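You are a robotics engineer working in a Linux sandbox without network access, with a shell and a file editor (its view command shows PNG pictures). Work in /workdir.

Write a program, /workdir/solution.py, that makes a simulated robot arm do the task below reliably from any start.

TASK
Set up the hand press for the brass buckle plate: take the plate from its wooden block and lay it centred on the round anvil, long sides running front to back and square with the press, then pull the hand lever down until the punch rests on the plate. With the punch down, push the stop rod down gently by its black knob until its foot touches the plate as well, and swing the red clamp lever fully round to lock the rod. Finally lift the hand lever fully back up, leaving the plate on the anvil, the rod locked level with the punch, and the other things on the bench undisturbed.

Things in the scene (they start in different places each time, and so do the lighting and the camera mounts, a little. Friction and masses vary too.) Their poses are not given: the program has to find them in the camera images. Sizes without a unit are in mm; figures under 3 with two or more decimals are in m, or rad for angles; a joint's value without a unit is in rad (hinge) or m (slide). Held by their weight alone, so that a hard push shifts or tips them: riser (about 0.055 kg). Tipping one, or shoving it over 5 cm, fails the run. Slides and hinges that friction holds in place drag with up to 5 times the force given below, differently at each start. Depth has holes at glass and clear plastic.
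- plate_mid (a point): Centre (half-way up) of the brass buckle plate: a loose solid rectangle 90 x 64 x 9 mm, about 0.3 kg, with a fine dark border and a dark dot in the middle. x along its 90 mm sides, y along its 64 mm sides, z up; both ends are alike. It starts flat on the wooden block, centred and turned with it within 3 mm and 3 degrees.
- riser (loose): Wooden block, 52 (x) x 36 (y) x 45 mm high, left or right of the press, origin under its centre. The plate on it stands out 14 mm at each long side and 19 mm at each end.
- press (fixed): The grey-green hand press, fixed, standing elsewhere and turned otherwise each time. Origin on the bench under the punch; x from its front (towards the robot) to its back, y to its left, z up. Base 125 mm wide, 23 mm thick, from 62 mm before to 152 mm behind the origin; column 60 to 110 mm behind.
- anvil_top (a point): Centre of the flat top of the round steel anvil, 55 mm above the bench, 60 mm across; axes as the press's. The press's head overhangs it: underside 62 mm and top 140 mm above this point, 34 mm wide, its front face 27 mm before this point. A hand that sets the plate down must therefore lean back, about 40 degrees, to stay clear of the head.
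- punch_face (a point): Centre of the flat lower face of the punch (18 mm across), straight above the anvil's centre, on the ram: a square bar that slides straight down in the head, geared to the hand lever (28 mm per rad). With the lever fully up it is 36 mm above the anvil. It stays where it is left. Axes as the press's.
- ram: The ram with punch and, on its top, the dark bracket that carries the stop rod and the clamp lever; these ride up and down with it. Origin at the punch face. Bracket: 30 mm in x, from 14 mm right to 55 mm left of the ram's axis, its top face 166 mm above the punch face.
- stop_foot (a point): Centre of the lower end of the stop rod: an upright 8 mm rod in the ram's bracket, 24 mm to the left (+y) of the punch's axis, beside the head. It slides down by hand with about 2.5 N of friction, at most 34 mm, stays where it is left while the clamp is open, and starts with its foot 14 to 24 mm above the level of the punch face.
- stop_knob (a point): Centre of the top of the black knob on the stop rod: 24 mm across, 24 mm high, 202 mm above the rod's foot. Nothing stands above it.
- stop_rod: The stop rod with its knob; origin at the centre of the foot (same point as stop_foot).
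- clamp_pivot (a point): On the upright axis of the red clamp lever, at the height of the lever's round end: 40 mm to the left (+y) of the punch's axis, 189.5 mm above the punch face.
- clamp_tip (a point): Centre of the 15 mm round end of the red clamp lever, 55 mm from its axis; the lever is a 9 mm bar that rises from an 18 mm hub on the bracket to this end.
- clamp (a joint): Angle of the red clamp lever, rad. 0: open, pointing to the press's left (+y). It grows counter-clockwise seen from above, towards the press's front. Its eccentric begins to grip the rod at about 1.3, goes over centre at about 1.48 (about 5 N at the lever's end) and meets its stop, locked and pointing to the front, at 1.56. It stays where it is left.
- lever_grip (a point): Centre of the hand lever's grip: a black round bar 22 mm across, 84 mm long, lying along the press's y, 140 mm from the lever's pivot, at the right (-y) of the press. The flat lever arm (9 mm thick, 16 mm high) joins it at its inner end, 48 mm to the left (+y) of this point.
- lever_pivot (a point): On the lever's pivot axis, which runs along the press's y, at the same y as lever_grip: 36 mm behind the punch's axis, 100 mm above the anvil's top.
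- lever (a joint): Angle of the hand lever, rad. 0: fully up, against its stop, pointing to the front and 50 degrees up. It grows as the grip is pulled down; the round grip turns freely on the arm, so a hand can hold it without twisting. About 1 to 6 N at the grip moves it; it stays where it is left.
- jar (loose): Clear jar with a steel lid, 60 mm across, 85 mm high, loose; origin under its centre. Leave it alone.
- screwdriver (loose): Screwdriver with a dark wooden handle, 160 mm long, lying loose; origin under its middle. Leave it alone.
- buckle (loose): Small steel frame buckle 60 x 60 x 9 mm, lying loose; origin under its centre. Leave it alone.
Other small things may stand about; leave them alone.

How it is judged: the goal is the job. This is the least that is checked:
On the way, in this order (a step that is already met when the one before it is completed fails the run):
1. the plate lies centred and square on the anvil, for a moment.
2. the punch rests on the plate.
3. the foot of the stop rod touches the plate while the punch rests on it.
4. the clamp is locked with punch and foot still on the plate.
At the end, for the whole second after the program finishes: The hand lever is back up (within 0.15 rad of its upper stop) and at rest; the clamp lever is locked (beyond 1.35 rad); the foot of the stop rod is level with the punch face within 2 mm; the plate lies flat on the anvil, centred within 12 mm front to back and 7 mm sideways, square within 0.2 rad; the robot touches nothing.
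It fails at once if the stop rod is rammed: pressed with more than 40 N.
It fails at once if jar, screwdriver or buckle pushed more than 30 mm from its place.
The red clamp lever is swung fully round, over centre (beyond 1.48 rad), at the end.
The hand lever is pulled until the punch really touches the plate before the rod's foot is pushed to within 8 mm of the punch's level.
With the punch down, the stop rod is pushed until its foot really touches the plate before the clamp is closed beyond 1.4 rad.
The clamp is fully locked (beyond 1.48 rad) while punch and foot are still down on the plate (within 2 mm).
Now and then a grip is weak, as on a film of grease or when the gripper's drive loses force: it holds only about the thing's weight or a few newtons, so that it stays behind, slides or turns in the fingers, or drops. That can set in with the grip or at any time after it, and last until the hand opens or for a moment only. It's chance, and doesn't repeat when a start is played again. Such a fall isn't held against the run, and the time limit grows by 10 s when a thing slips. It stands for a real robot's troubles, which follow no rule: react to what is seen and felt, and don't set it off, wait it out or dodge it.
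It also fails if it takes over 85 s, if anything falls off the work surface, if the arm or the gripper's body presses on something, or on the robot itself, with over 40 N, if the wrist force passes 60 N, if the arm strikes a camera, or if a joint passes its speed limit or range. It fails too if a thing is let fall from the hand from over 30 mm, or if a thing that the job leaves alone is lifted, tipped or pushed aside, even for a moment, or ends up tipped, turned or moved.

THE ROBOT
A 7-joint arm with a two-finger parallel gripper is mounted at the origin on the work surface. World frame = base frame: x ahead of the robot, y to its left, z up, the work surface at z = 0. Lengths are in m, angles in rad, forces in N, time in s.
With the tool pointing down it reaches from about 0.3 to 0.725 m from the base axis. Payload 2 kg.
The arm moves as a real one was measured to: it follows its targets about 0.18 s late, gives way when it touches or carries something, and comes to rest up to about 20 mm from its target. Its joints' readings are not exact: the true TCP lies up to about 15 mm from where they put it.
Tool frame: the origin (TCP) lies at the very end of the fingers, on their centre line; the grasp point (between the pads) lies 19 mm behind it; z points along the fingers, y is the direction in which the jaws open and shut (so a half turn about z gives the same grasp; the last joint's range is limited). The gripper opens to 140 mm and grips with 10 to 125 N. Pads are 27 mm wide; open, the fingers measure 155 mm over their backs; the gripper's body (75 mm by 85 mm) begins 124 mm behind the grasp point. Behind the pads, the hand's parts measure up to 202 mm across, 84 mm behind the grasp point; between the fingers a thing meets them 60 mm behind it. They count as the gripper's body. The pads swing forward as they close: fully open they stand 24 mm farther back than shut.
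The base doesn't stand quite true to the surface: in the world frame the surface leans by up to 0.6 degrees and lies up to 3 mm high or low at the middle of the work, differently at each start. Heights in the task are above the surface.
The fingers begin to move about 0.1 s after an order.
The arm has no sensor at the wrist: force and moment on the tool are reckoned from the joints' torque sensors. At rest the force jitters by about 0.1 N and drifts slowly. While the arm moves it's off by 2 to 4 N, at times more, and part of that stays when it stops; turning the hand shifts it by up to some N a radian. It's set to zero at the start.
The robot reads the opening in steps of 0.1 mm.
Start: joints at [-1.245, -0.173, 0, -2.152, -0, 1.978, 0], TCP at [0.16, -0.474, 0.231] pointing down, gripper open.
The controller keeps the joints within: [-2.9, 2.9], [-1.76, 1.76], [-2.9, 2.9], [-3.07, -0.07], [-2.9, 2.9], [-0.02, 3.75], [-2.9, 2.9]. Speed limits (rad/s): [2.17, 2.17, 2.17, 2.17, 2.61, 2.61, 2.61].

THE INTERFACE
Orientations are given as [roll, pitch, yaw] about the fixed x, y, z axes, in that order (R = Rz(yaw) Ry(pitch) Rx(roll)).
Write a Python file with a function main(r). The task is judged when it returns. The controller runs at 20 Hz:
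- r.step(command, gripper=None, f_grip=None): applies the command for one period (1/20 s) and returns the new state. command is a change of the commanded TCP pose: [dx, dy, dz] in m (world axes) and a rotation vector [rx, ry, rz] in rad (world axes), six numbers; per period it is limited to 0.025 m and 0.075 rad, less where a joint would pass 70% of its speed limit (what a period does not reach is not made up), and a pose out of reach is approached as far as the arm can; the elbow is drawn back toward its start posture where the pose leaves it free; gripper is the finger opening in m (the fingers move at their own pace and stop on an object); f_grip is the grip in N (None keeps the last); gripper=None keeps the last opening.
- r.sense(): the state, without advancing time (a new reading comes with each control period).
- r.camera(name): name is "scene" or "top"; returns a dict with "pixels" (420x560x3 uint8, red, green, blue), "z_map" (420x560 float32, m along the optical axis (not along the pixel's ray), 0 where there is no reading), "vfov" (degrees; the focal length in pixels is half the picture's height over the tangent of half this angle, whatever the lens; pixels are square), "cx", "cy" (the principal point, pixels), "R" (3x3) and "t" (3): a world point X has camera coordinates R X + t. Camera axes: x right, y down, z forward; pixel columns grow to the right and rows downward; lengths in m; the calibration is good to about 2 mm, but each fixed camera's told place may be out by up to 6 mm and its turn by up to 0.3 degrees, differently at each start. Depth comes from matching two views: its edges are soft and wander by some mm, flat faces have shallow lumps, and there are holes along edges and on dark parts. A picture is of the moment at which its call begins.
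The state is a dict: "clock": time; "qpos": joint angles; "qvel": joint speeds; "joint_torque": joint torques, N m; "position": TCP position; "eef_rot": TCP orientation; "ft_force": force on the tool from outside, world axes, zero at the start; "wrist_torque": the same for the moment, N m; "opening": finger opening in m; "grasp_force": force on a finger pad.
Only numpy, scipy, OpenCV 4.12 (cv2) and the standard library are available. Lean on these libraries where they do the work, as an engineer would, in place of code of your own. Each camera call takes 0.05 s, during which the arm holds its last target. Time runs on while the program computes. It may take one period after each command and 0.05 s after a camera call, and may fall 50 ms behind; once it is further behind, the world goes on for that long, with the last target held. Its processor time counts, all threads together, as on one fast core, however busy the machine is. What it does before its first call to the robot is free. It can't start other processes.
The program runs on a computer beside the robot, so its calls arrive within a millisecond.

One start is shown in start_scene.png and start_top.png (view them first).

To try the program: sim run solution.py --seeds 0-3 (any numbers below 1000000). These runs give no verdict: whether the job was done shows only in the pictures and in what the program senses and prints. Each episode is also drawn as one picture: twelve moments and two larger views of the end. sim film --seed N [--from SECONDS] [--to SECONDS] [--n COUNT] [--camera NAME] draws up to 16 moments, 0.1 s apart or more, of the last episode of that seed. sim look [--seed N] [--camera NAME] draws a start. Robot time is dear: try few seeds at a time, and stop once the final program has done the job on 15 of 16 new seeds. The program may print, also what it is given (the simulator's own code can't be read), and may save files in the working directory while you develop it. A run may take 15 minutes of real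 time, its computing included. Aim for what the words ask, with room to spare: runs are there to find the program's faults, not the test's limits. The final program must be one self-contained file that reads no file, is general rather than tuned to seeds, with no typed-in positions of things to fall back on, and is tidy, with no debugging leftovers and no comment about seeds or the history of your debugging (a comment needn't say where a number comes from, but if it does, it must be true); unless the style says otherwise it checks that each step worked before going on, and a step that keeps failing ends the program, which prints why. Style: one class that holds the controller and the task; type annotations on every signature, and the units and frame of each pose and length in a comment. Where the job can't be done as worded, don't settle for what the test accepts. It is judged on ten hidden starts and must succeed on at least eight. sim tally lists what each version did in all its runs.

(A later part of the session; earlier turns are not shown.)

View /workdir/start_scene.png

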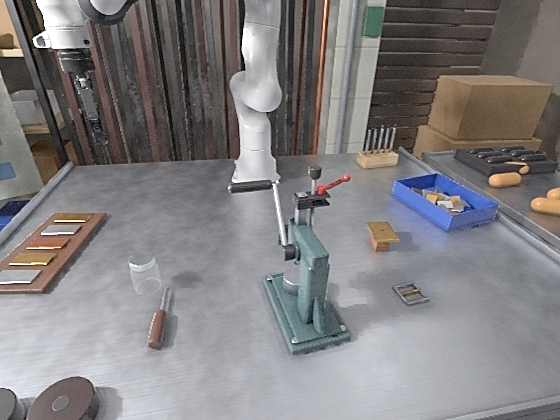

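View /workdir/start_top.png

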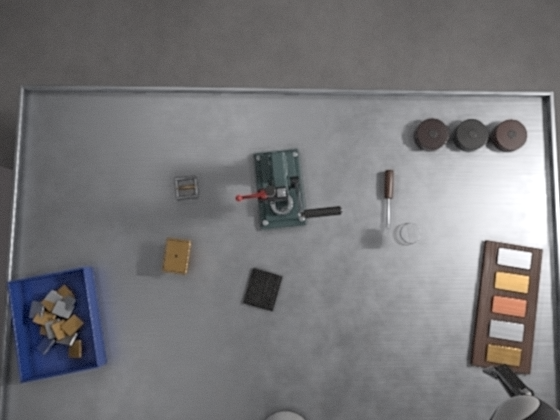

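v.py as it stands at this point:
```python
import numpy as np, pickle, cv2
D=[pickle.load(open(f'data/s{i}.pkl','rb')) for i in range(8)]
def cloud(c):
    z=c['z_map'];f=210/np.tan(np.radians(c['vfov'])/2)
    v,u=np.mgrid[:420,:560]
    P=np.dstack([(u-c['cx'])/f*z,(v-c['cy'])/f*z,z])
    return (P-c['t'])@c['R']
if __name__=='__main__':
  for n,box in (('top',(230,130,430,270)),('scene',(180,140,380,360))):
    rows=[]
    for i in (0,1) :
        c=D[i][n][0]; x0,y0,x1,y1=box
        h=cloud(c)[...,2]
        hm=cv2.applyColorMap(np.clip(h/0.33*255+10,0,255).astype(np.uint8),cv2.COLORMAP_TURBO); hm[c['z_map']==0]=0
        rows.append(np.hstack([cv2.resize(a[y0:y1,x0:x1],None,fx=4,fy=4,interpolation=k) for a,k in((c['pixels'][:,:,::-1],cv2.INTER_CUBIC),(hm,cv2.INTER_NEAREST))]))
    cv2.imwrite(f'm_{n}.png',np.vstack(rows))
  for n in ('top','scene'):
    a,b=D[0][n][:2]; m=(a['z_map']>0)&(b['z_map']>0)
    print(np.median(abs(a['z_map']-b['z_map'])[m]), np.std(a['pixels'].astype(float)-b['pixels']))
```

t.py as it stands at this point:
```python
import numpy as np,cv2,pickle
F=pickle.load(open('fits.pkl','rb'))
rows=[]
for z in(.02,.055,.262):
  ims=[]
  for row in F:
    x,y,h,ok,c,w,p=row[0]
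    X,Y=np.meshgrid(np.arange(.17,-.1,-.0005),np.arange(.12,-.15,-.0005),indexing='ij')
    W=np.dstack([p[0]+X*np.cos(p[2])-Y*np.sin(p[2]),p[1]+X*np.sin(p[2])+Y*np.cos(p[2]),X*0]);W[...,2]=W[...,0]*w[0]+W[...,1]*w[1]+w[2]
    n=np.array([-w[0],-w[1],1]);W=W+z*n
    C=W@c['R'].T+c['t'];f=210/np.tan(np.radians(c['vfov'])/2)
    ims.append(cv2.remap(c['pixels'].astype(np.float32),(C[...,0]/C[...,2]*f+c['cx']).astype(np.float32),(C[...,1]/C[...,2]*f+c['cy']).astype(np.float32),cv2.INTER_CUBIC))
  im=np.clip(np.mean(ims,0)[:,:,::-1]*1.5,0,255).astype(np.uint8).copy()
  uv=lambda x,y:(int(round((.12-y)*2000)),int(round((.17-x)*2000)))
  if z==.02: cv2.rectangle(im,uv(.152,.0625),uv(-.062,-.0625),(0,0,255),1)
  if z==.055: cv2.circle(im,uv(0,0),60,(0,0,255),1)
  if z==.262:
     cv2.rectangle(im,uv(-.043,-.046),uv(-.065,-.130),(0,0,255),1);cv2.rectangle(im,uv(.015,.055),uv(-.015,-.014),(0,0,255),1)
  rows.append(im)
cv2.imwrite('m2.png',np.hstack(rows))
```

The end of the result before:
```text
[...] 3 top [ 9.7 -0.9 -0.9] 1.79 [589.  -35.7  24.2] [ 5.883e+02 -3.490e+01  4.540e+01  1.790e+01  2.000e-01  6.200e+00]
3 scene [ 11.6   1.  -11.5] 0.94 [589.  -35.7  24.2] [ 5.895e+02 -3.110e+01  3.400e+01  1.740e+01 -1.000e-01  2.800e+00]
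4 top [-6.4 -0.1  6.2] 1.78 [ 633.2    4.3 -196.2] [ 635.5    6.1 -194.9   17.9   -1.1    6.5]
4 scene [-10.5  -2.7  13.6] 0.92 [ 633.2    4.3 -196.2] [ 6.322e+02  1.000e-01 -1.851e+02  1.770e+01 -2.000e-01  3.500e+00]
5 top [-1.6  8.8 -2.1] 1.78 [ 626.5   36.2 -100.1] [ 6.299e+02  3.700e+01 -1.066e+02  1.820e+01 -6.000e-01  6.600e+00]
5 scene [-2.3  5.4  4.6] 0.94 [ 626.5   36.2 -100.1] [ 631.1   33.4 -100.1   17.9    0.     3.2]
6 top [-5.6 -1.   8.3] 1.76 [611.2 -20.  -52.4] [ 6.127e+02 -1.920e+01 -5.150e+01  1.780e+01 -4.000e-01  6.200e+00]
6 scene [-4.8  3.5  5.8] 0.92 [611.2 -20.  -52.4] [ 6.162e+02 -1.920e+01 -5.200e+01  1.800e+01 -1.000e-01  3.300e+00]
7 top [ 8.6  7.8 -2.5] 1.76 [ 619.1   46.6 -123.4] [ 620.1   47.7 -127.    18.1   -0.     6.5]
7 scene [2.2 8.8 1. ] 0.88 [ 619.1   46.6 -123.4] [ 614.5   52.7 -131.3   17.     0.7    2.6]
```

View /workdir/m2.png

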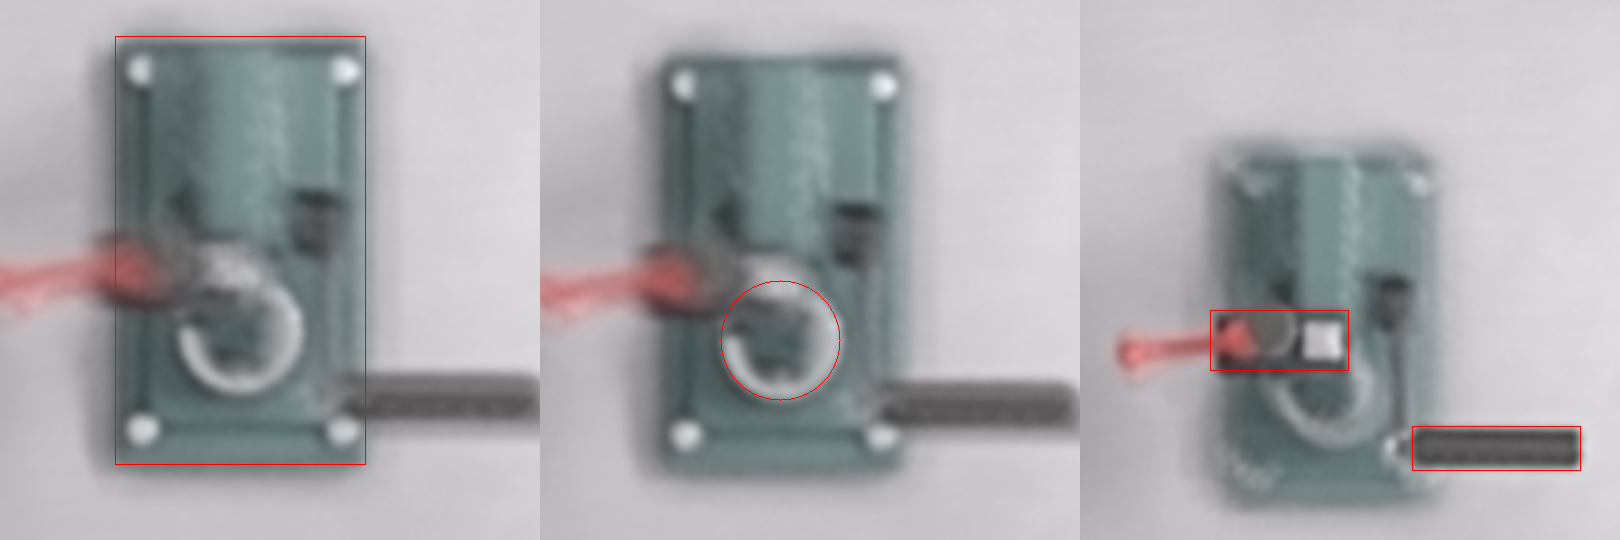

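```bash
cd /workdir; cat > ex1.py <<'E'
import numpy as np, pickle
from scipy.spatial.transform import Rotation as Ro
def main(r):
    s=r.sense(); p=s['position'].copy(); R=Ro.from_euler('xyz',s['eef_rot']); log=[];pics={}
    p=np.array([.16,-.474,.231]); R=Ro.from_euler('xyz',[np.pi,0,-1.245])
    def go(p1,R1,T,g=None,hold=0):
        nonlocal p,R
        n=int(T*20);p0=p.copy();R0=R;rv=(R1*R0.inv()).as_rotvec()
        for i in range(1,n+1+int(hold*20)):
            u=min(1,i/n);u=u*u*(3-2*u)
            pn=p0+(np.array(p1)-p0)*u;Rn=Ro.from_rotvec(rv*u)*R0
            s=r.step(np.r_[pn-p,(Rn*R.inv()).as_rotvec()],gripper=g);p,R=pn,Rn
            log.append(dict(s,cp=p.copy(),cR=R.as_rotvec()))
            if s['ft_force'][2]>25: break
        print(round(s['clock'],2),'err',np.round((s['position']-p)*1000,1),np.round((Ro.from_euler('xyz',s['eef_rot'])*R.inv()).as_rotvec(),3),'F',np.round(s['ft_force'],1),'q',np.round(s['qpos'],2),s['opening'])
    def snap(k):
        pics[k]=dict(s=r.sense(),top=[r.camera('top') for _ in range(3)],scene=[r.camera('scene') for _ in range(3)])
    H=lambda yaw,lean:Ro.from_euler('z',yaw)*Ro.from_euler('y',-lean)*Ro.from_euler('x',np.pi)
    go([.48,-.28,.17],H(0,.7),2.5,.09,1);snap('a')
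    go([.48,-.28,.17],H(0,.7),.1,0.,1.5);snap('b')
    go([.50,-.02,.10],H(-.2,.7),2,None,1);snap('c')
    for k in range(4): go(p+[0,.002,0],R,.1,None,.5)
    for k in range(4): go(p+[-.002,0,0],R,.1,None,.5)
    go([.45,-.15,.1],H(0,0),2,None,.5)
    go([.45,-.15,.03],H(0,0),1,None,.5)
    go([.45,-.15,-.04],H(0,0),3.5,None,0)
    go([.45,-.15,.1],H(0,0),1,None,.5)
    go([.45,-.1,.36],H(0,0),1.5,None,.5);snap('d')
    pickle.dump((log,pics),open('data/ex1.pkl','wb'))
E
sim run ex1.py --seeds 0; ls pics
```

```text
seed 0: ran (21.9 s)
  peaks (forces smoothed over 0.04 s; joint_speed as a share of its limit): {'wrist_N': 29.16, 'joint_speed': 0.7}
  printed:
    3.5 err [-4.1  6.1 -6.8] [0.019 0.015 0.003] F [-4.8 -2.4 -4.4] q [-0.35 -0.28 -0.28 -2.66  1.05  2.76 -1.57] 0.089976
    5.4 err [-3.8  5.8 -6.4] [0.016 0.015 0.   ] F [-5.2 -2.4 -4.7] q [-0.38 -0.28 -0.25 -2.66  1.07  2.76 -1.57] 0.0
    8.7 err [ 0.  -1.6 -2.6] [0.016 0.019 0.01 ] F [-3.6 -1.2 -3.5] q [-0.95 -0.34  1.21 -2.65  2.38  3.14 -1.84] 0.0
    9.6 err [ 1.  -0.3 -2.2] [0.02  0.014 0.011] F [-4.3 -2.3 -3.4] q [-0.99 -0.45  1.31 -2.71  2.18  3.05 -1.54] 0.0
    10.2 err [ 0.8 -1.  -0.2] [0.015 0.006 0.013] F [-4.3 -2.9 -3.1] q [-1.01 -0.57  1.36 -2.75  2.09  2.96 -1.37] 0.0
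    10.8 err [ 0.8 -1.6  0.7] [0.012 0.002 0.013] F [-4.3 -2.5 -3.1] q [-1.02 -0.64  1.39 -2.77  2.05  2.91 -1.29] 0.0
    11.4 err [ 1.  -2.   1.1] [0.011 0.    0.014] F [-4.9 -2.7 -3.2] q [-1.03 -0.69  1.41 -2.78  2.04  2.88 -1.24] 0.0
    12.0 err [ 1.5 -3.5  1.1] [0.01  0.    0.012] F [-4.2 -2.4 -3.5] q [-1.03 -0.71  1.41 -2.79  2.03  2.85 -1.22] 0.0
    12.6 err [ 2.2 -5.   0.9] [0.009 0.    0.011] F [-4.2 -2.  -3.4] q [-1.03 -0.73  1.41 -2.8   2.03  2.84 -1.21] 0.0
    13.2 err [ 2.9 -6.6  0.6] [0.009 0.001 0.009] F [-4.  -2.  -3.2] q [-1.03 -0.74  1.41 -2.8   2.02  2.83 -1.2 ] 0.0
    13.8 err [ 2.9 -6.7  0.1] [0.007 0.002 0.008] F [-4.6 -2.1 -3.4] q [-1.02 -0.75  1.41 -2.81  2.02  2.83 -1.2 ] 0.0
    16.3 err [-0.3 -7.7 -2.7] [ 0.008 -0.012  0.017] F [-6.6 -2.  -1.1] q [-1.36 -0.18  1.01 -2.43  0.22  2.33 -0.52] 0.0
    17.8 err [-3.4 -3.6 -2.1] [0.027 0.015 0.018] F [-7.7 -3.9 -1.3] q [-0.96  0.07  0.61 -2.46 -0.03  2.49 -0.34] 0.0
    20.2 err [-1.6 -5.2 31. ] [0.011 0.016 0.017] F [-14.3   1.3  25.7] q [-0.59  0.11  0.25 -2.46 -0.04  2.55 -0.32] -0.0
    20.25 err [-1.6 -5.2 30.1] [0.01  0.017 0.017] F [-14.7   1.6  26.6] q [-0.59  0.11  0.25 -2.46 -0.04  2.55 -0.32] -0.0
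    20.3 err [-1.6 -5.4 28.9] [0.01  0.017 0.017] F [-14.8   1.6  26.7] q [-0.58  0.11  0.24 -2.46 -0.04  2.55 -0.32] -0.0
seed 0 drawn, picture: /workdir/pics/film_9_0.png
1 run
film_9_0.png
```

View /workdir/pics/film_9_0.png

```bash
cd /workdir; cat > t.py <<'E'
import numpy as np,cv2,pickle
from v import cloud
np.set_printoptions(suppress=True,linewidth=200)
log,pics=pickle.load(open('data/ex1.pkl','rb'))
for s in log[::3]: print(round(s['clock'],2),np.round(s['cp']*1000),np.round((s['position']-s['cp'])*1000,1),np.round(s['ft_force'],1),np.round(s['qpos'],2),round(s['opening'],4))
rows=[]
for k,d in pics.items():
  row=[]
  for n in('top','scene'):
    c=d[n][0];f=210/np.tan(np.radians(c['vfov'])/2);X=c['R']@d['s']['position']+c['t'];u,v=X[0]/X[2]*f+c['cx'],X[1]/X[2]*f+c['cy']
    M=np.array([[4,0,200-4*u],[0,4,(150 if n=='top' else 300)-4*v]])
    h=cloud(c)[...,2]-d['s']['position'][2]
    hm=cv2.applyColorMap(np.clip(h/0.25*255+100,0,255).astype(np.uint8),cv2.COLORMAP_TURBO); hm[c['z_map']==0]=0
    for a,fl in((c['pixels'][:,:,::-1],cv2.INTER_CUBIC),(hm,cv2.INTER_NEAREST)):
        im=cv2.warpAffine(a,M,(400,400),flags=fl);cv2.circle(im,(200,150 if n=='top' else 300),3,(0,0,255),-1);row.append(im)
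  rows.append(np.hstack(row))
cv2.imwrite('m.png',np.vstack(rows))
E
python3 t.py
```

View /workdir/m.png

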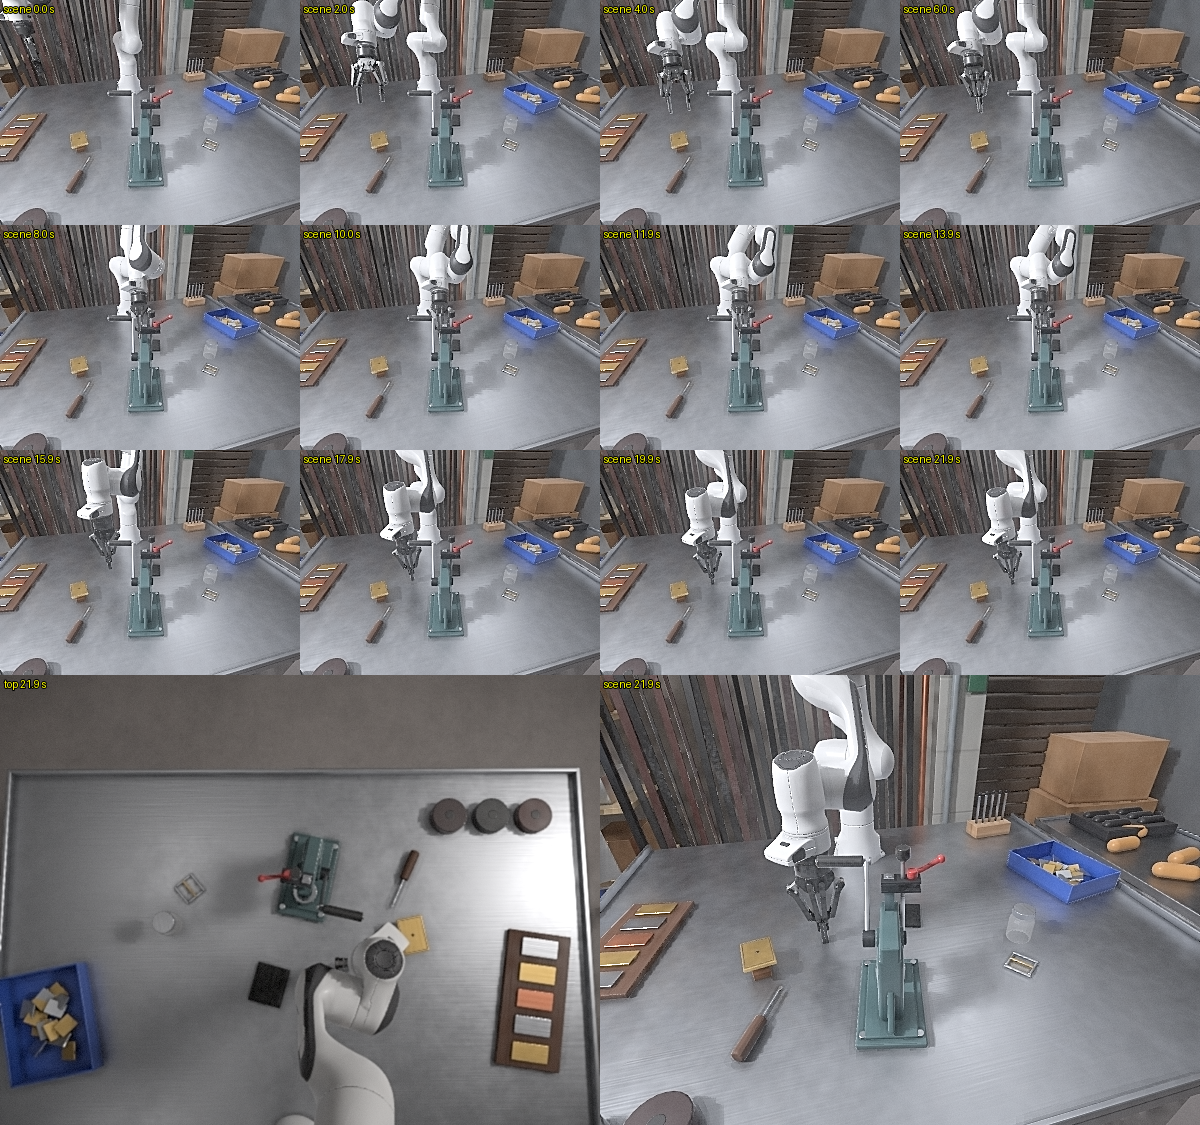

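```text
0.05 [ 160. -474.  231.] [-0.5  0.6 -3.7] [ 0. -0. -0.] [-1.24 -0.16  0.   -2.15  0.    1.98  0.  ] 0.1399
0.2 [ 166. -470.  230.] [-5.9 -2.7 -2.6] [-0.3 -0.2 -0.4] [-1.24 -0.16 -0.   -2.15 -0.    1.98 -0.  ] 0.1177
0.35 [ 177. -464.  228.] [-15.4  -8.7  -0.8] [-1.  -0.6  0.5] [-1.24 -0.16  0.   -2.15  0.    1.98 -0.  ] 0.0901
0.5 [ 193. -454.  225.] [-21.3 -16.2  -0.9] [-1.  -1.4 -0.6] [-1.23 -0.17  0.   -2.17  0.01  2.   -0.03] 0.09
0.65 [ 214. -441.  221.] [-24.1 -21.7  -1.6] [-0.7 -0.6 -0.2] [-1.21 -0.19  0.01 -2.21  0.04  2.04 -0.08] 0.09
0.8 [ 237. -427.  216.] [-26.4 -24.7  -1.1] [-1.6  0.8 -0.6] [-1.18 -0.23  0.01 -2.27  0.07  2.1  -0.14] 0.09
0.95 [ 264. -411.  211.] [-28.3 -26.    0.1] [-1.7 -0.7 -0.4] [-1.14 -0.27  0.01 -2.34  0.12  2.16 -0.21] 0.09
1.1 [ 291. -394.  206.] [-29.4 -26.2   0.8] [-2.2 -0.2 -1.1] [-1.1  -0.31  0.01 -2.41  0.17  2.24 -0.3 ] 0.09
1.25 [ 320. -377.  200.] [-29.4 -25.3   0.8] [-2.4 -0.7 -1. ] [-1.05 -0.35  0.01 -2.48  0.24  2.32 -0.4 ] 0.09
1.4 [ 349. -360.  195.] [-29.1 -23.9   0.5] [-3.3  1.1 -2.4] [-0.98 -0.37 -0.   -2.54  0.31  2.4  -0.51] 0.09
1.55 [ 376. -343.  190.] [-28.7 -22.1   0.1] [-4.  -0.3 -2. ] [-0.9  -0.39 -0.03 -2.6   0.39  2.48 -0.64] 0.09
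1.7 [ 403. -327.  185.] [-27.6 -19.6   0. ] [-4.4 -0.7 -3.1] [-0.8  -0.39 -0.06 -2.64  0.48  2.56 -0.78] 0.09
1.85 [ 426. -313.  180.] [-26.  -15.2   1.9] [-3.7 -0.9 -3.1] [-0.7  -0.39 -0.1  -2.67  0.59  2.63 -0.93] 0.09
2.0 [ 447. -300.  176.] [-23.2 -10.7   3.4] [-4.2 -0.5 -3.9] [-0.6  -0.38 -0.15 -2.69  0.7   2.69 -1.09] 0.09
2.15 [ 463. -290.  173.] [-19.8  -6.4   2.4] [-5.  -0.9 -4.9] [-0.5  -0.35 -0.2  -2.69  0.81  2.73 -1.24] 0.09
2.3 [ 474. -284.  171.] [-17.6  -0.6  -2.3] [-6.4 -0.7 -4.1] [-0.43 -0.33 -0.24 -2.69  0.92  2.75 -1.39] 0.09
2.45 [ 480. -280.  170.] [-12.8   4.6  -5.5] [-5.8 -1.6 -4.6] [-0.38 -0.31 -0.27 -2.68  1.    2.76 -1.49] 0.09
2.6 [ 480. -280.  170.] [-6.8  7.4 -7. ] [-4.9 -2.3 -4.5] [-0.36 -0.29 -0.28 -2.67  1.04  2.76 -1.55] 0.09
2.75 [ 480. -280.  170.] [-5.   6.6 -7.5] [-5.2 -2.6 -4.5] [-0.35 -0.28 -0.28 -2.66  1.05  2.76 -1.56] 0.09
2.9 [ 480. -280.  170.] [-4.5  6.2 -7.1] [-4.8 -2.7 -4.4] [-0.35 -0.28 -0.28 -2.66  1.05  2.76 -1.56] 0.09
3.05 [ 480. -280.  170.] [-4.3  6.1 -7. ] [-4.7 -2.6 -4.5] [-0.35 -0.28 -0.28 -2.66  1.05  2.76 -1.56] 0.09
3.2 [ 480. -280.  170.] [-4.3  6.1 -6.9] [-4.9 -2.7 -4.4] [-0.35 -0.28 -0.28 -2.66  1.05  2.76 -1.56] 0.09
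3.35 [ 480. -280.  170.] [-4.2  6.1 -6.8] [-4.7 -2.6 -4.2] [-0.35 -0.28 -0.28 -2.66  1.05  2.76 -1.57] 0.09
3.5 [ 480. -280.  170.] [-4.1  6.1 -6.8] [-4.8 -2.4 -4.4] [-0.35 -0.28 -0.28 -2.66  1.05  2.76 -1.57] 0.09
3.95 [ 480. -280.  170.] [-3.9  6.3 -6.6] [-4.9 -2.6 -4.7] [-0.35 -0.28 -0.28 -2.66  1.06  2.76 -1.57] 0.08
4.1 [ 480. -280.  170.] [-3.6  6.7 -6.5] [-5.  -2.6 -4.6] [-0.35 -0.28 -0.28 -2.66  1.06  2.76 -1.57] 0.0426
4.25 [ 480. -280.  170.] [-3.4  6.8 -6.4] [-4.9 -2.3 -4.4] [-0.36 -0.28 -0.27 -2.66  1.06  2.76 -1.57] 0.0051
4.4 [ 480. -280.  170.] [-3.5  6.6 -6.3] [-5.2 -2.3 -4.5] [-0.36 -0.28 -0.27 -2.66  1.06  2.76 -1.57] 0.0
4.55 [ 480. -280.  170.] [-3.5  6.4 -6.3] [-4.9 -2.3 -4.4] [-0.36 -0.28 -0.27 -2.66  1.06  2.76 -1.57] 0.0
4.7 [ 480. -280.  170.] [-3.6  6.3 -6.3] [-5.1 -2.2 -4.5] [-0.37 -0.28 -0.26 -2.66  1.06  2.76 -1.57] 0.0
4.85 [ 480. -280.  170.] [-3.6  6.2 -6.3] [-5.  -2.6 -4.7] [-0.37 -0.28 -0.26 -2.66  1.06  2.76 -1.57] 0.0
5.0 [ 480. -280.  170.] [-3.7  6.1 -6.4] [-5.2 -2.3 -4.6] [-0.37 -0.28 -0.26 -2.66  1.06  2.76 -1.57] 0.0
5.15 [ 480. -280.  170.] [-3.7  5.9 -6.4] [-5.2 -2.4 -4.7] [-0.38 -0.28 -0.25 -2.66  1.07  2.76 -1.57] 0.0
5.3 [ 480. -280.  170.] [-3.8  5.8 -6.4] [-5.  -2.3 -4.7] [-0.38 -0.28 -0.25 -2.66  1.07  2.76 -1.57] 0.0
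5.75 [ 480. -280.  170.] [-3.9  5.1 -6.3] [-5.1 -2.6 -4.7] [-0.38 -0.28 -0.25 -2.66  1.07  2.76 -1.57] 0.0
5.9 [ 481. -273.  168.] [-4.  -1.2 -4.4] [-5.3 -3.  -4.4] [-0.38 -0.28 -0.24 -2.66  1.07  2.76 -1.57] 0.0
6.05 [ 482. -259.  164.] [ -1.8 -10.9  -0. ] [-5.3 -3.  -4.3] [-0.38 -0.28 -0.23 -2.66  1.09  2.76 -1.58] 0.0
6.2 [ 483. -239.  159.] [  0.4 -22.5   3. ] [-4.4 -3.2 -4. ] [-0.38 -0.28 -0.2  -2.67  1.13  2.79 -1.58] 0.0
6.35 [ 485. -215.  153.] [  2.  -30.1   1.6] [-4.5 -2.4 -3.8] [-0.35 -0.28 -0.17 -2.69  1.19  2.84 -1.58] 0.0
6.5 [ 487. -188.  145.] [  3.7 -33.2  -0.3] [-5.2 -2.8 -3.2] [-0.3  -0.28 -0.13 -2.72  1.29  2.91 -1.59] 0.0
6.65 [ 489. -160.  138.] [  4.5 -33.5  -0. ] [-4.8 -2.3 -3.7] [-0.23 -0.28 -0.09 -2.74  1.43  2.99 -1.63] 0.0
6.8 [ 491. -131.  130.] [  3.3 -31.5   2.3] [-5.5 -1.7 -3.5] [-0.17 -0.28 -0.04 -2.74  1.65  3.06 -1.73] 0.0
6.95 [ 494. -102.  122.] [ -3.3 -27.8   3.3] [-6.  -1.9 -3.2] [-0.16 -0.28  0.05 -2.74  1.91  3.11 -1.89] 0.0
7.1 [496. -76. 115.] [ -6.3 -24.9   6.1] [-5.9 -1.1 -3.6] [-0.23 -0.27  0.2  -2.71  2.18  3.14 -2.07] 0.0
7.25 [497. -54. 109.] [ -5.4 -24.1   7.2] [-4.3 -1.6 -4.8] [-0.4  -0.26  0.42 -2.68  2.42  3.14 -2.23] 0.0
7.4 [499. -36. 104.] [ -3.5 -22.    5. ] [-4.2 -2.3 -4. ] [-0.58 -0.26  0.65 -2.65  2.6   3.14 -2.34] 0.0
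7.55 [500. -24. 101.] [ -1.6 -15.7   0.3] [-3.4 -1.3 -4. ] [-0.74 -0.26  0.85 -2.63  2.68  3.14 -2.35] 0.0
7.7 [500. -20. 100.] [-0.3 -5.5 -5.2] [-3.2 -1.  -4.4] [-0.85 -0.26  1.   -2.62  2.7   3.14 -2.33] 0.0
7.85 [500. -20. 100.] [-0.2  1.5 -7.5] [-3.5 -0.9 -4.6] [-0.9  -0.27  1.07 -2.62  2.69  3.15 -2.27] 0.0
8.0 [500. -20. 100.] [ 2.1  2.5 -5.2] [-3.5 -1.1 -4.1] [-0.91 -0.28  1.1  -2.62  2.64  3.15 -2.2 ] 0.0
8.15 [500. -20. 100.] [ 3.6  2.  -3.3] [-3.1 -0.8 -3.9] [-0.92 -0.29  1.13 -2.62  2.58  3.15 -2.12] 0.0
8.3 [500. -20. 100.] [ 2.8  1.1 -3.3] [-3.3 -1.1 -3.8] [-0.93 -0.3   1.15 -2.63  2.53  3.15 -2.05] 0.0
8.45 [500. -20. 100.] [ 1.4  0.1 -3.4] [-3.6 -1.1 -3.2] [-0.94 -0.31  1.18 -2.64  2.47  3.15 -1.97] 0.0
8.6 [500. -20. 100.] [ 0.1 -1.3 -3. ] [-3.6 -1.4 -3.5] [-0.95 -0.33  1.2  -2.65  2.41  3.15 -1.89] 0.0
9.05 [500. -19. 100.] [-1.1 -3.9 -1.3] [-4.3 -1.9 -3.8] [-0.96 -0.38  1.25 -2.68  2.32  3.12 -1.75] 0.0
9.2 [500. -18. 100.] [-0.6 -4.8 -1.2] [-4.3 -2.2 -3.5] [-0.97 -0.38  1.25 -2.68  2.3   3.11 -1.73] 0.0
9.35 [500. -18. 100.] [ 0.6 -2.5 -2. ] [-3.9 -2.  -3.2] [-0.98 -0.4   1.27 -2.69  2.25  3.1  -1.66] 0.0
9.5 [500. -18. 100.] [ 1.  -0.8 -2.3] [-4.3 -2.1 -3.7] [-0.99 -0.42  1.29 -2.7   2.21  3.07 -1.59] 0.0
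9.65 [500. -17. 100.] [ 1.  -1.3 -2. ] [-4.4 -2.6 -3.3] [-1.   -0.46  1.31 -2.72  2.17  3.05 -1.52] 0.0
9.8 [500. -16. 100.] [ 0.8 -2.  -1.5] [-4.3 -2.6 -3.6] [-1.   -0.49  1.33 -2.73  2.14  3.02 -1.47] 0.0
9.95 [500. -16. 100.] [ 0.8 -0.8 -1. ] [-4.2 -2.8 -2.9] [-1.01 -0.52  1.35 -2.74  2.12  3.   -1.42] 0.0
10.1 [500. -16. 100.] [ 0.8 -0.7 -0.5] [-4.5 -2.8 -2.9] [-1.01 -0.55  1.36 -2.75  2.1   2.98 -1.39] 0.0
10.25 [500. -15. 100.] [ 0.8 -2.2 -0.1] [-4.4 -2.8 -2.9] [-1.02 -0.58  1.37 -2.76  2.08  2.96 -1.36] 0.0
10.4 [500. -14. 100.] [ 0.8 -3.2  0.2] [-4.3 -2.8 -3. ] [-1.02 -0.6   1.37 -2.76  2.07  2.94 -1.34] 0.0
10.55 [500. -14. 100.] [ 0.8 -1.8  0.3] [-4.2 -2.3 -3.1] [-1.02 -0.62  1.38 -2.77  2.06  2.93 -1.31] 0.0
10.7 [500. -14. 100.] [ 0.8 -1.4  0.5] [-4.  -2.5 -3.1] [-1.02 -0.63  1.39 -2.77  2.06  2.91 -1.3 ] 0.0
10.85 [500. -13. 100.] [ 0.8 -2.7  0.7] [-4.3 -2.4 -2.9] [-1.02 -0.65  1.39 -2.77  2.05  2.9  -1.28] 0.0
11.0 [500. -12. 100.] [ 0.9 -3.6  0.9] [-4.  -2.4 -3.2] [-1.03 -0.66  1.4  -2.78  2.05  2.89 -1.27] 0.0
11.15 [500. -12. 100.] [ 1.  -2.4  0.9] [-4.4 -2.5 -3.5] [-1.03 -0.67  1.4  -2.78  2.04  2.89 -1.26] 0.0
11.3 [500. -12. 100.] [ 1.  -1.9  1. ] [-4.7 -2.6 -3.4] [-1.03 -0.68  1.4  -2.78  2.04  2.88 -1.25] 0.0
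11.45 [499. -12. 100.] [ 2.  -2.   1.2] [-4.9 -2.5 -3.5] [-1.03 -0.69  1.41 -2.78  2.04  2.87 -1.24] 0.0
11.6 [498. -12. 100.] [ 2.6 -2.5  1.2] [-4.8 -2.4 -3.4] [-1.03 -0.7   1.41 -2.78  2.03  2.87 -1.24] 0.0
11.75 [498. -12. 100.] [ 1.7 -3.5  1. ] [-4.4 -2.7 -3.4] [-1.03 -0.7   1.41 -2.79  2.03  2.86 -1.23] 0.0
11.9 [498. -12. 100.] [ 1.5 -3.6  1. ] [-4.2 -2.5 -3.6] [-1.03 -0.71  1.41 -2.79  2.03  2.86 -1.23] 0.0
12.05 [497. -12. 100.] [ 2.5 -3.4  1.1] [-4.5 -2.4 -3.7] [-1.03 -0.71  1.41 -2.79  2.03  2.85 -1.22] 0.0
12.2 [496. -12. 100.] [ 3.2 -3.8  1.1] [-4.1 -2.3 -3.6] [-1.03 -0.72  1.41 -2.79  2.03  2.85 -1.22] 0.0
12.35 [496. -12. 100.] [ 2.4 -4.8  0.7] [-4.5 -2.  -3.6] [-1.03 -0.72  1.41 -2.8   2.03  2.84 -1.22] 0.0
12.5 [496. -12. 100.] [ 2.2 -5.1  0.8] [-4.3 -2.  -3.3] [-1.03 -0.73  1.41 -2.8   2.03  2.84 -1.21] 0.0
12.65 [495. -12. 100.] [ 3.2 -5.   0.9] [-4.4 -1.9 -3.4] [-1.03 -0.73  1.41 -2.8   2.03  2.84 -1.21] 0.0
12.8 [494. -12. 100.] [ 3.9 -5.4  0.8] [-4.1 -1.5 -3.5] [-1.03 -0.73  1.41 -2.8   2.03  2.84 -1.21] 0.0
12.95 [494. -12. 100.] [ 3.  -6.3  0.4] [-4.3 -2.1 -3.5] [-1.03 -0.74  1.41 -2.8   2.03  2.83 -1.21] 0.0
13.1 [494. -12. 100.] [ 2.9 -6.6  0.4] [-4.  -2.  -3.6] [-1.03 -0.74  1.41 -2.8   2.02  2.83 -1.2 ] 0.0
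13.25 [493. -12. 100.] [ 4.  -6.5  0.6] [-4.1 -2.1 -3.2] [-1.03 -0.74  1.41 -2.8   2.02  2.83 -1.2 ] 0.0
13.4 [492. -12. 100.] [ 4.5 -6.7  0.5] [-4.4 -2.1 -3.3] [-1.03 -0.74  1.41 -2.8   2.02  2.83 -1.2 ] 0.0
13.55 [492. -12. 100.] [ 3.2 -6.8 -0.1] [-4.7 -1.8 -3.4] [-1.02 -0.74  1.41 -2.81  2.02  2.83 -1.2 ] 0.0
13.7 [492. -12. 100.] [ 2.9 -6.7 -0.1] [-4.5 -2.  -3.4] [-1.02 -0.75  1.41 -2.81  2.02  2.83 -1.2 ] 0.0
13.85 [492. -12. 100.] [ 3.  -6.5  0.1] [-4.4 -2.  -3.4] [-1.02 -0.75  1.41 -2.81  2.02  2.83 -1.2 ] 0.0
14.0 [491. -16. 100.] [ 3.8 -3.1 -0.2] [-4.4 -1.7 -3.2] [-1.02 -0.75  1.41 -2.81  2.02  2.83 -1.19] 0.0
14.15 [489. -23. 100.] [ 4.3  1.9 -0.7] [-5.1 -0.7 -4. ] [-1.02 -0.75  1.4  -2.81  1.97  2.82 -1.16] 0.0
14.3 [485. -34. 100.] [6.2 4.3 2.6] [-5.5 -1.3 -3.5] [-1.02 -0.74  1.37 -2.82  1.86  2.8  -1.12] 0.0
14.45 [482. -46. 100.] [7.4 6.8 5.6] [-5.3 -2.4 -3.3] [-1.02 -0.72  1.3  -2.82  1.7   2.78 -1.05] 0.0
14.6 [477. -61. 100.] [4.9 9.7 3.7] [-5.4 -2.3 -3.4] [-1.03 -0.69  1.23 -2.82  1.52  2.73 -0.99] 0.0
14.75 [473. -76. 100.] [ 0.9 10.3 -0.3] [-6.1 -2.2 -4. ] [-1.07 -0.67  1.17 -2.81  1.34  2.67 -0.93] 0.0
14.9 [468. -91. 100.] [-0.3  9.6 -1.2] [-5.6 -2.6 -2.8] [-1.14 -0.64  1.13 -2.77  1.16  2.6  -0.89] 0.0
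15.05 [ 463. -106.  100.] [-0.8  8.1 -0.9] [-6.3 -2.7 -1.6] [-1.21 -0.6   1.11 -2.72  1.    2.53 -0.84] 0.0
15.2 [ 459. -120.  100.] [-1.5  6.2 -0.8] [-6.9 -3.  -1. ] [-1.28 -0.55  1.11 -2.66  0.84  2.48 -0.79] 0.0
15.35 [ 455. -132.  100.] [-2.6  3.2 -0.1] [-6.4 -3.1 -1.8] [-1.35 -0.49  1.11 -2.6   0.69  2.43 -0.75] 0.0
15.5 [ 453. -142.  100.] [-3.5 -0.7  0.4] [-7.3 -3.4 -1.3] [-1.4  -0.42  1.11 -2.54  0.56  2.39 -0.7 ] 0.0
15.65 [ 451. -148.  100.] [-3.7 -4.3 -0.1] [-5.5 -3.3 -1.7] [-1.44 -0.34  1.12 -2.49  0.43  2.36 -0.64] 0.0
15.8 [ 450. -150.  100.] [-2.6 -7.3 -0.9] [-5.9 -2.5 -1.5] [-1.46 -0.28  1.12 -2.46  0.34  2.34 -0.6 ] 0.0
15.95 [ 450. -150.  100.] [-0.5 -8.7 -2.2] [-6.3 -1.7 -1.1] [-1.46 -0.23  1.11 -2.44  0.28  2.33 -0.56] 0.0
16.1 [ 450. -150.  100.] [-0.  -9.2 -2.8] [-6.3 -1.8 -0.9] [-1.42 -0.2   1.07 -2.43  0.25  2.33 -0.55] 0.0
16.25 [ 450. -150.  100.] [-0.3 -8.1 -2.8] [-6.7 -1.9 -1. ] [-1.37 -0.18  1.03 -2.43  0.23  2.33 -0.53] 0.0
16.4 [ 450. -150.   98.] [-0.3 -7.  -0.3] [-7.2 -2.1 -0.9] [-1.33 -0.17  0.98 -2.43  0.21  2.33 -0.51] 0.0
16.55 [ 450. -150.   89.] [-1.  -6.7  8.4] [-6.7 -1.6 -0.5] [-1.28 -0.16  0.94 -2.43  0.19  2.33 -0.5 ] 0.0
16.7 [ 450. -150.   75.] [-3.6 -6.3 18.1] [-7.5 -1.5 -0.6] [-1.24 -0.14  0.9  -2.43  0.16  2.33 -0.47] 0.0
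16.85 [ 450. -150.   60.] [-3.4 -7.  24.6] [-6.9 -1.7 -0.1] [-1.2  -0.1   0.86 -2.43  0.11  2.36 -0.44] 0.0
17.0 [ 450. -150.   45.] [-3.2 -7.7 24.1] [-6.4 -3.5 -0.5] [-1.17 -0.05  0.83 -2.44  0.06  2.4  -0.4 ] 0.0
17.15 [ 450. -150.   34.] [-3.5 -7.2 18.4] [-7.2 -2.8 -0.2] [-1.13 -0.    0.78 -2.45  0.01  2.44 -0.37] 0.0
17.3 [ 450. -150.   30.] [-3.5 -5.9  8.9] [-6.9 -3.1 -1. ] [-1.08  0.04  0.74 -2.46 -0.02  2.47 -0.34] 0.0
17.45 [ 450. -150.   30.] [-3.3 -4.2  0.8] [-7.2 -4.2 -1.1] [-1.04  0.07  0.7  -2.46 -0.03  2.49 -0.34] 0.0
17.6 [ 450. -150.   30.] [-3.5 -3.7 -1.4] [-7.3 -4.8 -1.3] [-1.01  0.07  0.66 -2.46 -0.03  2.49 -0.34] 0.0
17.75 [ 450. -150.   30.] [-3.4 -3.5 -1.9] [-7.7 -4.2 -1.4] [-0.97  0.07  0.62 -2.46 -0.03  2.49 -0.34] 0.0
17.9 [ 450. -150.   30.] [-3.5 -3.7 -2.3] [-7.6 -3.9 -1.4] [-0.94  0.07  0.59 -2.46 -0.03  2.49 -0.34] 0.0
18.05 [ 450. -150.   29.] [-3.7 -4.2 -2. ] [-7.2 -4.  -1. ] [-0.91  0.07  0.56 -2.46 -0.03  2.49 -0.34] 0.0
18.2 [ 450. -150.   27.] [-3.7 -4.8 -0.9] [-7.2 -3.9 -1.3] [-0.88  0.07  0.53 -2.46 -0.03  2.5  -0.34] 0.0
18.35 [ 450. -150.   25.] [-3.5 -5.3  0.9] [-7.2 -4.2 -1.5] [-0.85  0.07  0.5  -2.46 -0.03  2.5  -0.34] 0.0
18.5 [ 450. -150.   23.] [-3.2 -5.8  3.2] [-7.3 -4.4 -0.8] [-0.82  0.07  0.48 -2.46 -0.03  2.5  -0.34] 0.0
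18.65 [ 450. -150.   20.] [-2.7 -6.1  5.2] [-7.2 -3.8 -1. ] [-0.8   0.07  0.45 -2.46 -0.03  2.5  -0.34] 0.0
18.8 [ 450. -150.   16.] [-2.2 -6.   6.1] [-7.4 -3.8 -1.3] [-0.77  0.08  0.42 -2.46 -0.03  2.51 -0.34] 0.0
18.95 [ 450. -150.   12.] [-1.9 -5.6  6.4] [-6.5 -4.3 -1.2] [-0.75  0.09  0.4  -2.46 -0.03  2.52 -0.34] 0.0
19.1 [ 450. -150.    8.] [-1.8 -5.3  6.5] [-6.2 -4.1 -0.8] [-0.73  0.1   0.38 -2.46 -0.03  2.53 -0.34] 0.0
19.25 [ 450. -150.    4.] [-1.7 -5.2  6.6] [-6.4 -3.3 -0.7] [-0.71  0.11  0.36 -2.46 -0.04  2.54 -0.33] 0.0
19.4 [ 450. -150.   -1.] [-1.6 -5.4  8.1] [-10.5  -1.6   7.5] [-0.69  0.11  0.34 -2.46 -0.04  2.55 -0.33] -0.0
19.55 [ 450. -150.   -5.] [-1.7 -5.3 12.6] [-10.5  -1.6  11.2] [-0.67  0.11  0.32 -2.46 -0.04  2.55 -0.33] -0.0
19.7 [ 450. -150.   -9.] [-1.7 -5.3 17. ] [-11.   -0.9  14.3] [-0.65  0.11  0.3  -2.46 -0.04  2.55 -0.33] -0.0
19.85 [ 450. -150.  -14.] [-1.6 -5.3 21.4] [-12.2  -0.2  18.1] [-0.63  0.11  0.29 -2.46 -0.04  2.55 -0.33] -0.0
20.0 [ 450. -150.  -18.] [-1.6 -5.2 25.7] [-13.1   0.5  21.5] [-0.61  0.11  0.27 -2.46 -0.04  2.55 -0.32] -0.0
20.15 [ 450. -150.  -22.] [-1.6 -5.2 29.7] [-13.9   1.1  24.7] [-0.6   0.11  0.26 -2.46 -0.04  2.55 -0.32] -0.0
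20.3 [ 450. -150.  -21.] [-1.6 -5.4 28.9] [-14.8   1.6  26.7] [-0.58  0.11  0.24 -2.46 -0.04  2.55 -0.32] -0.0
```

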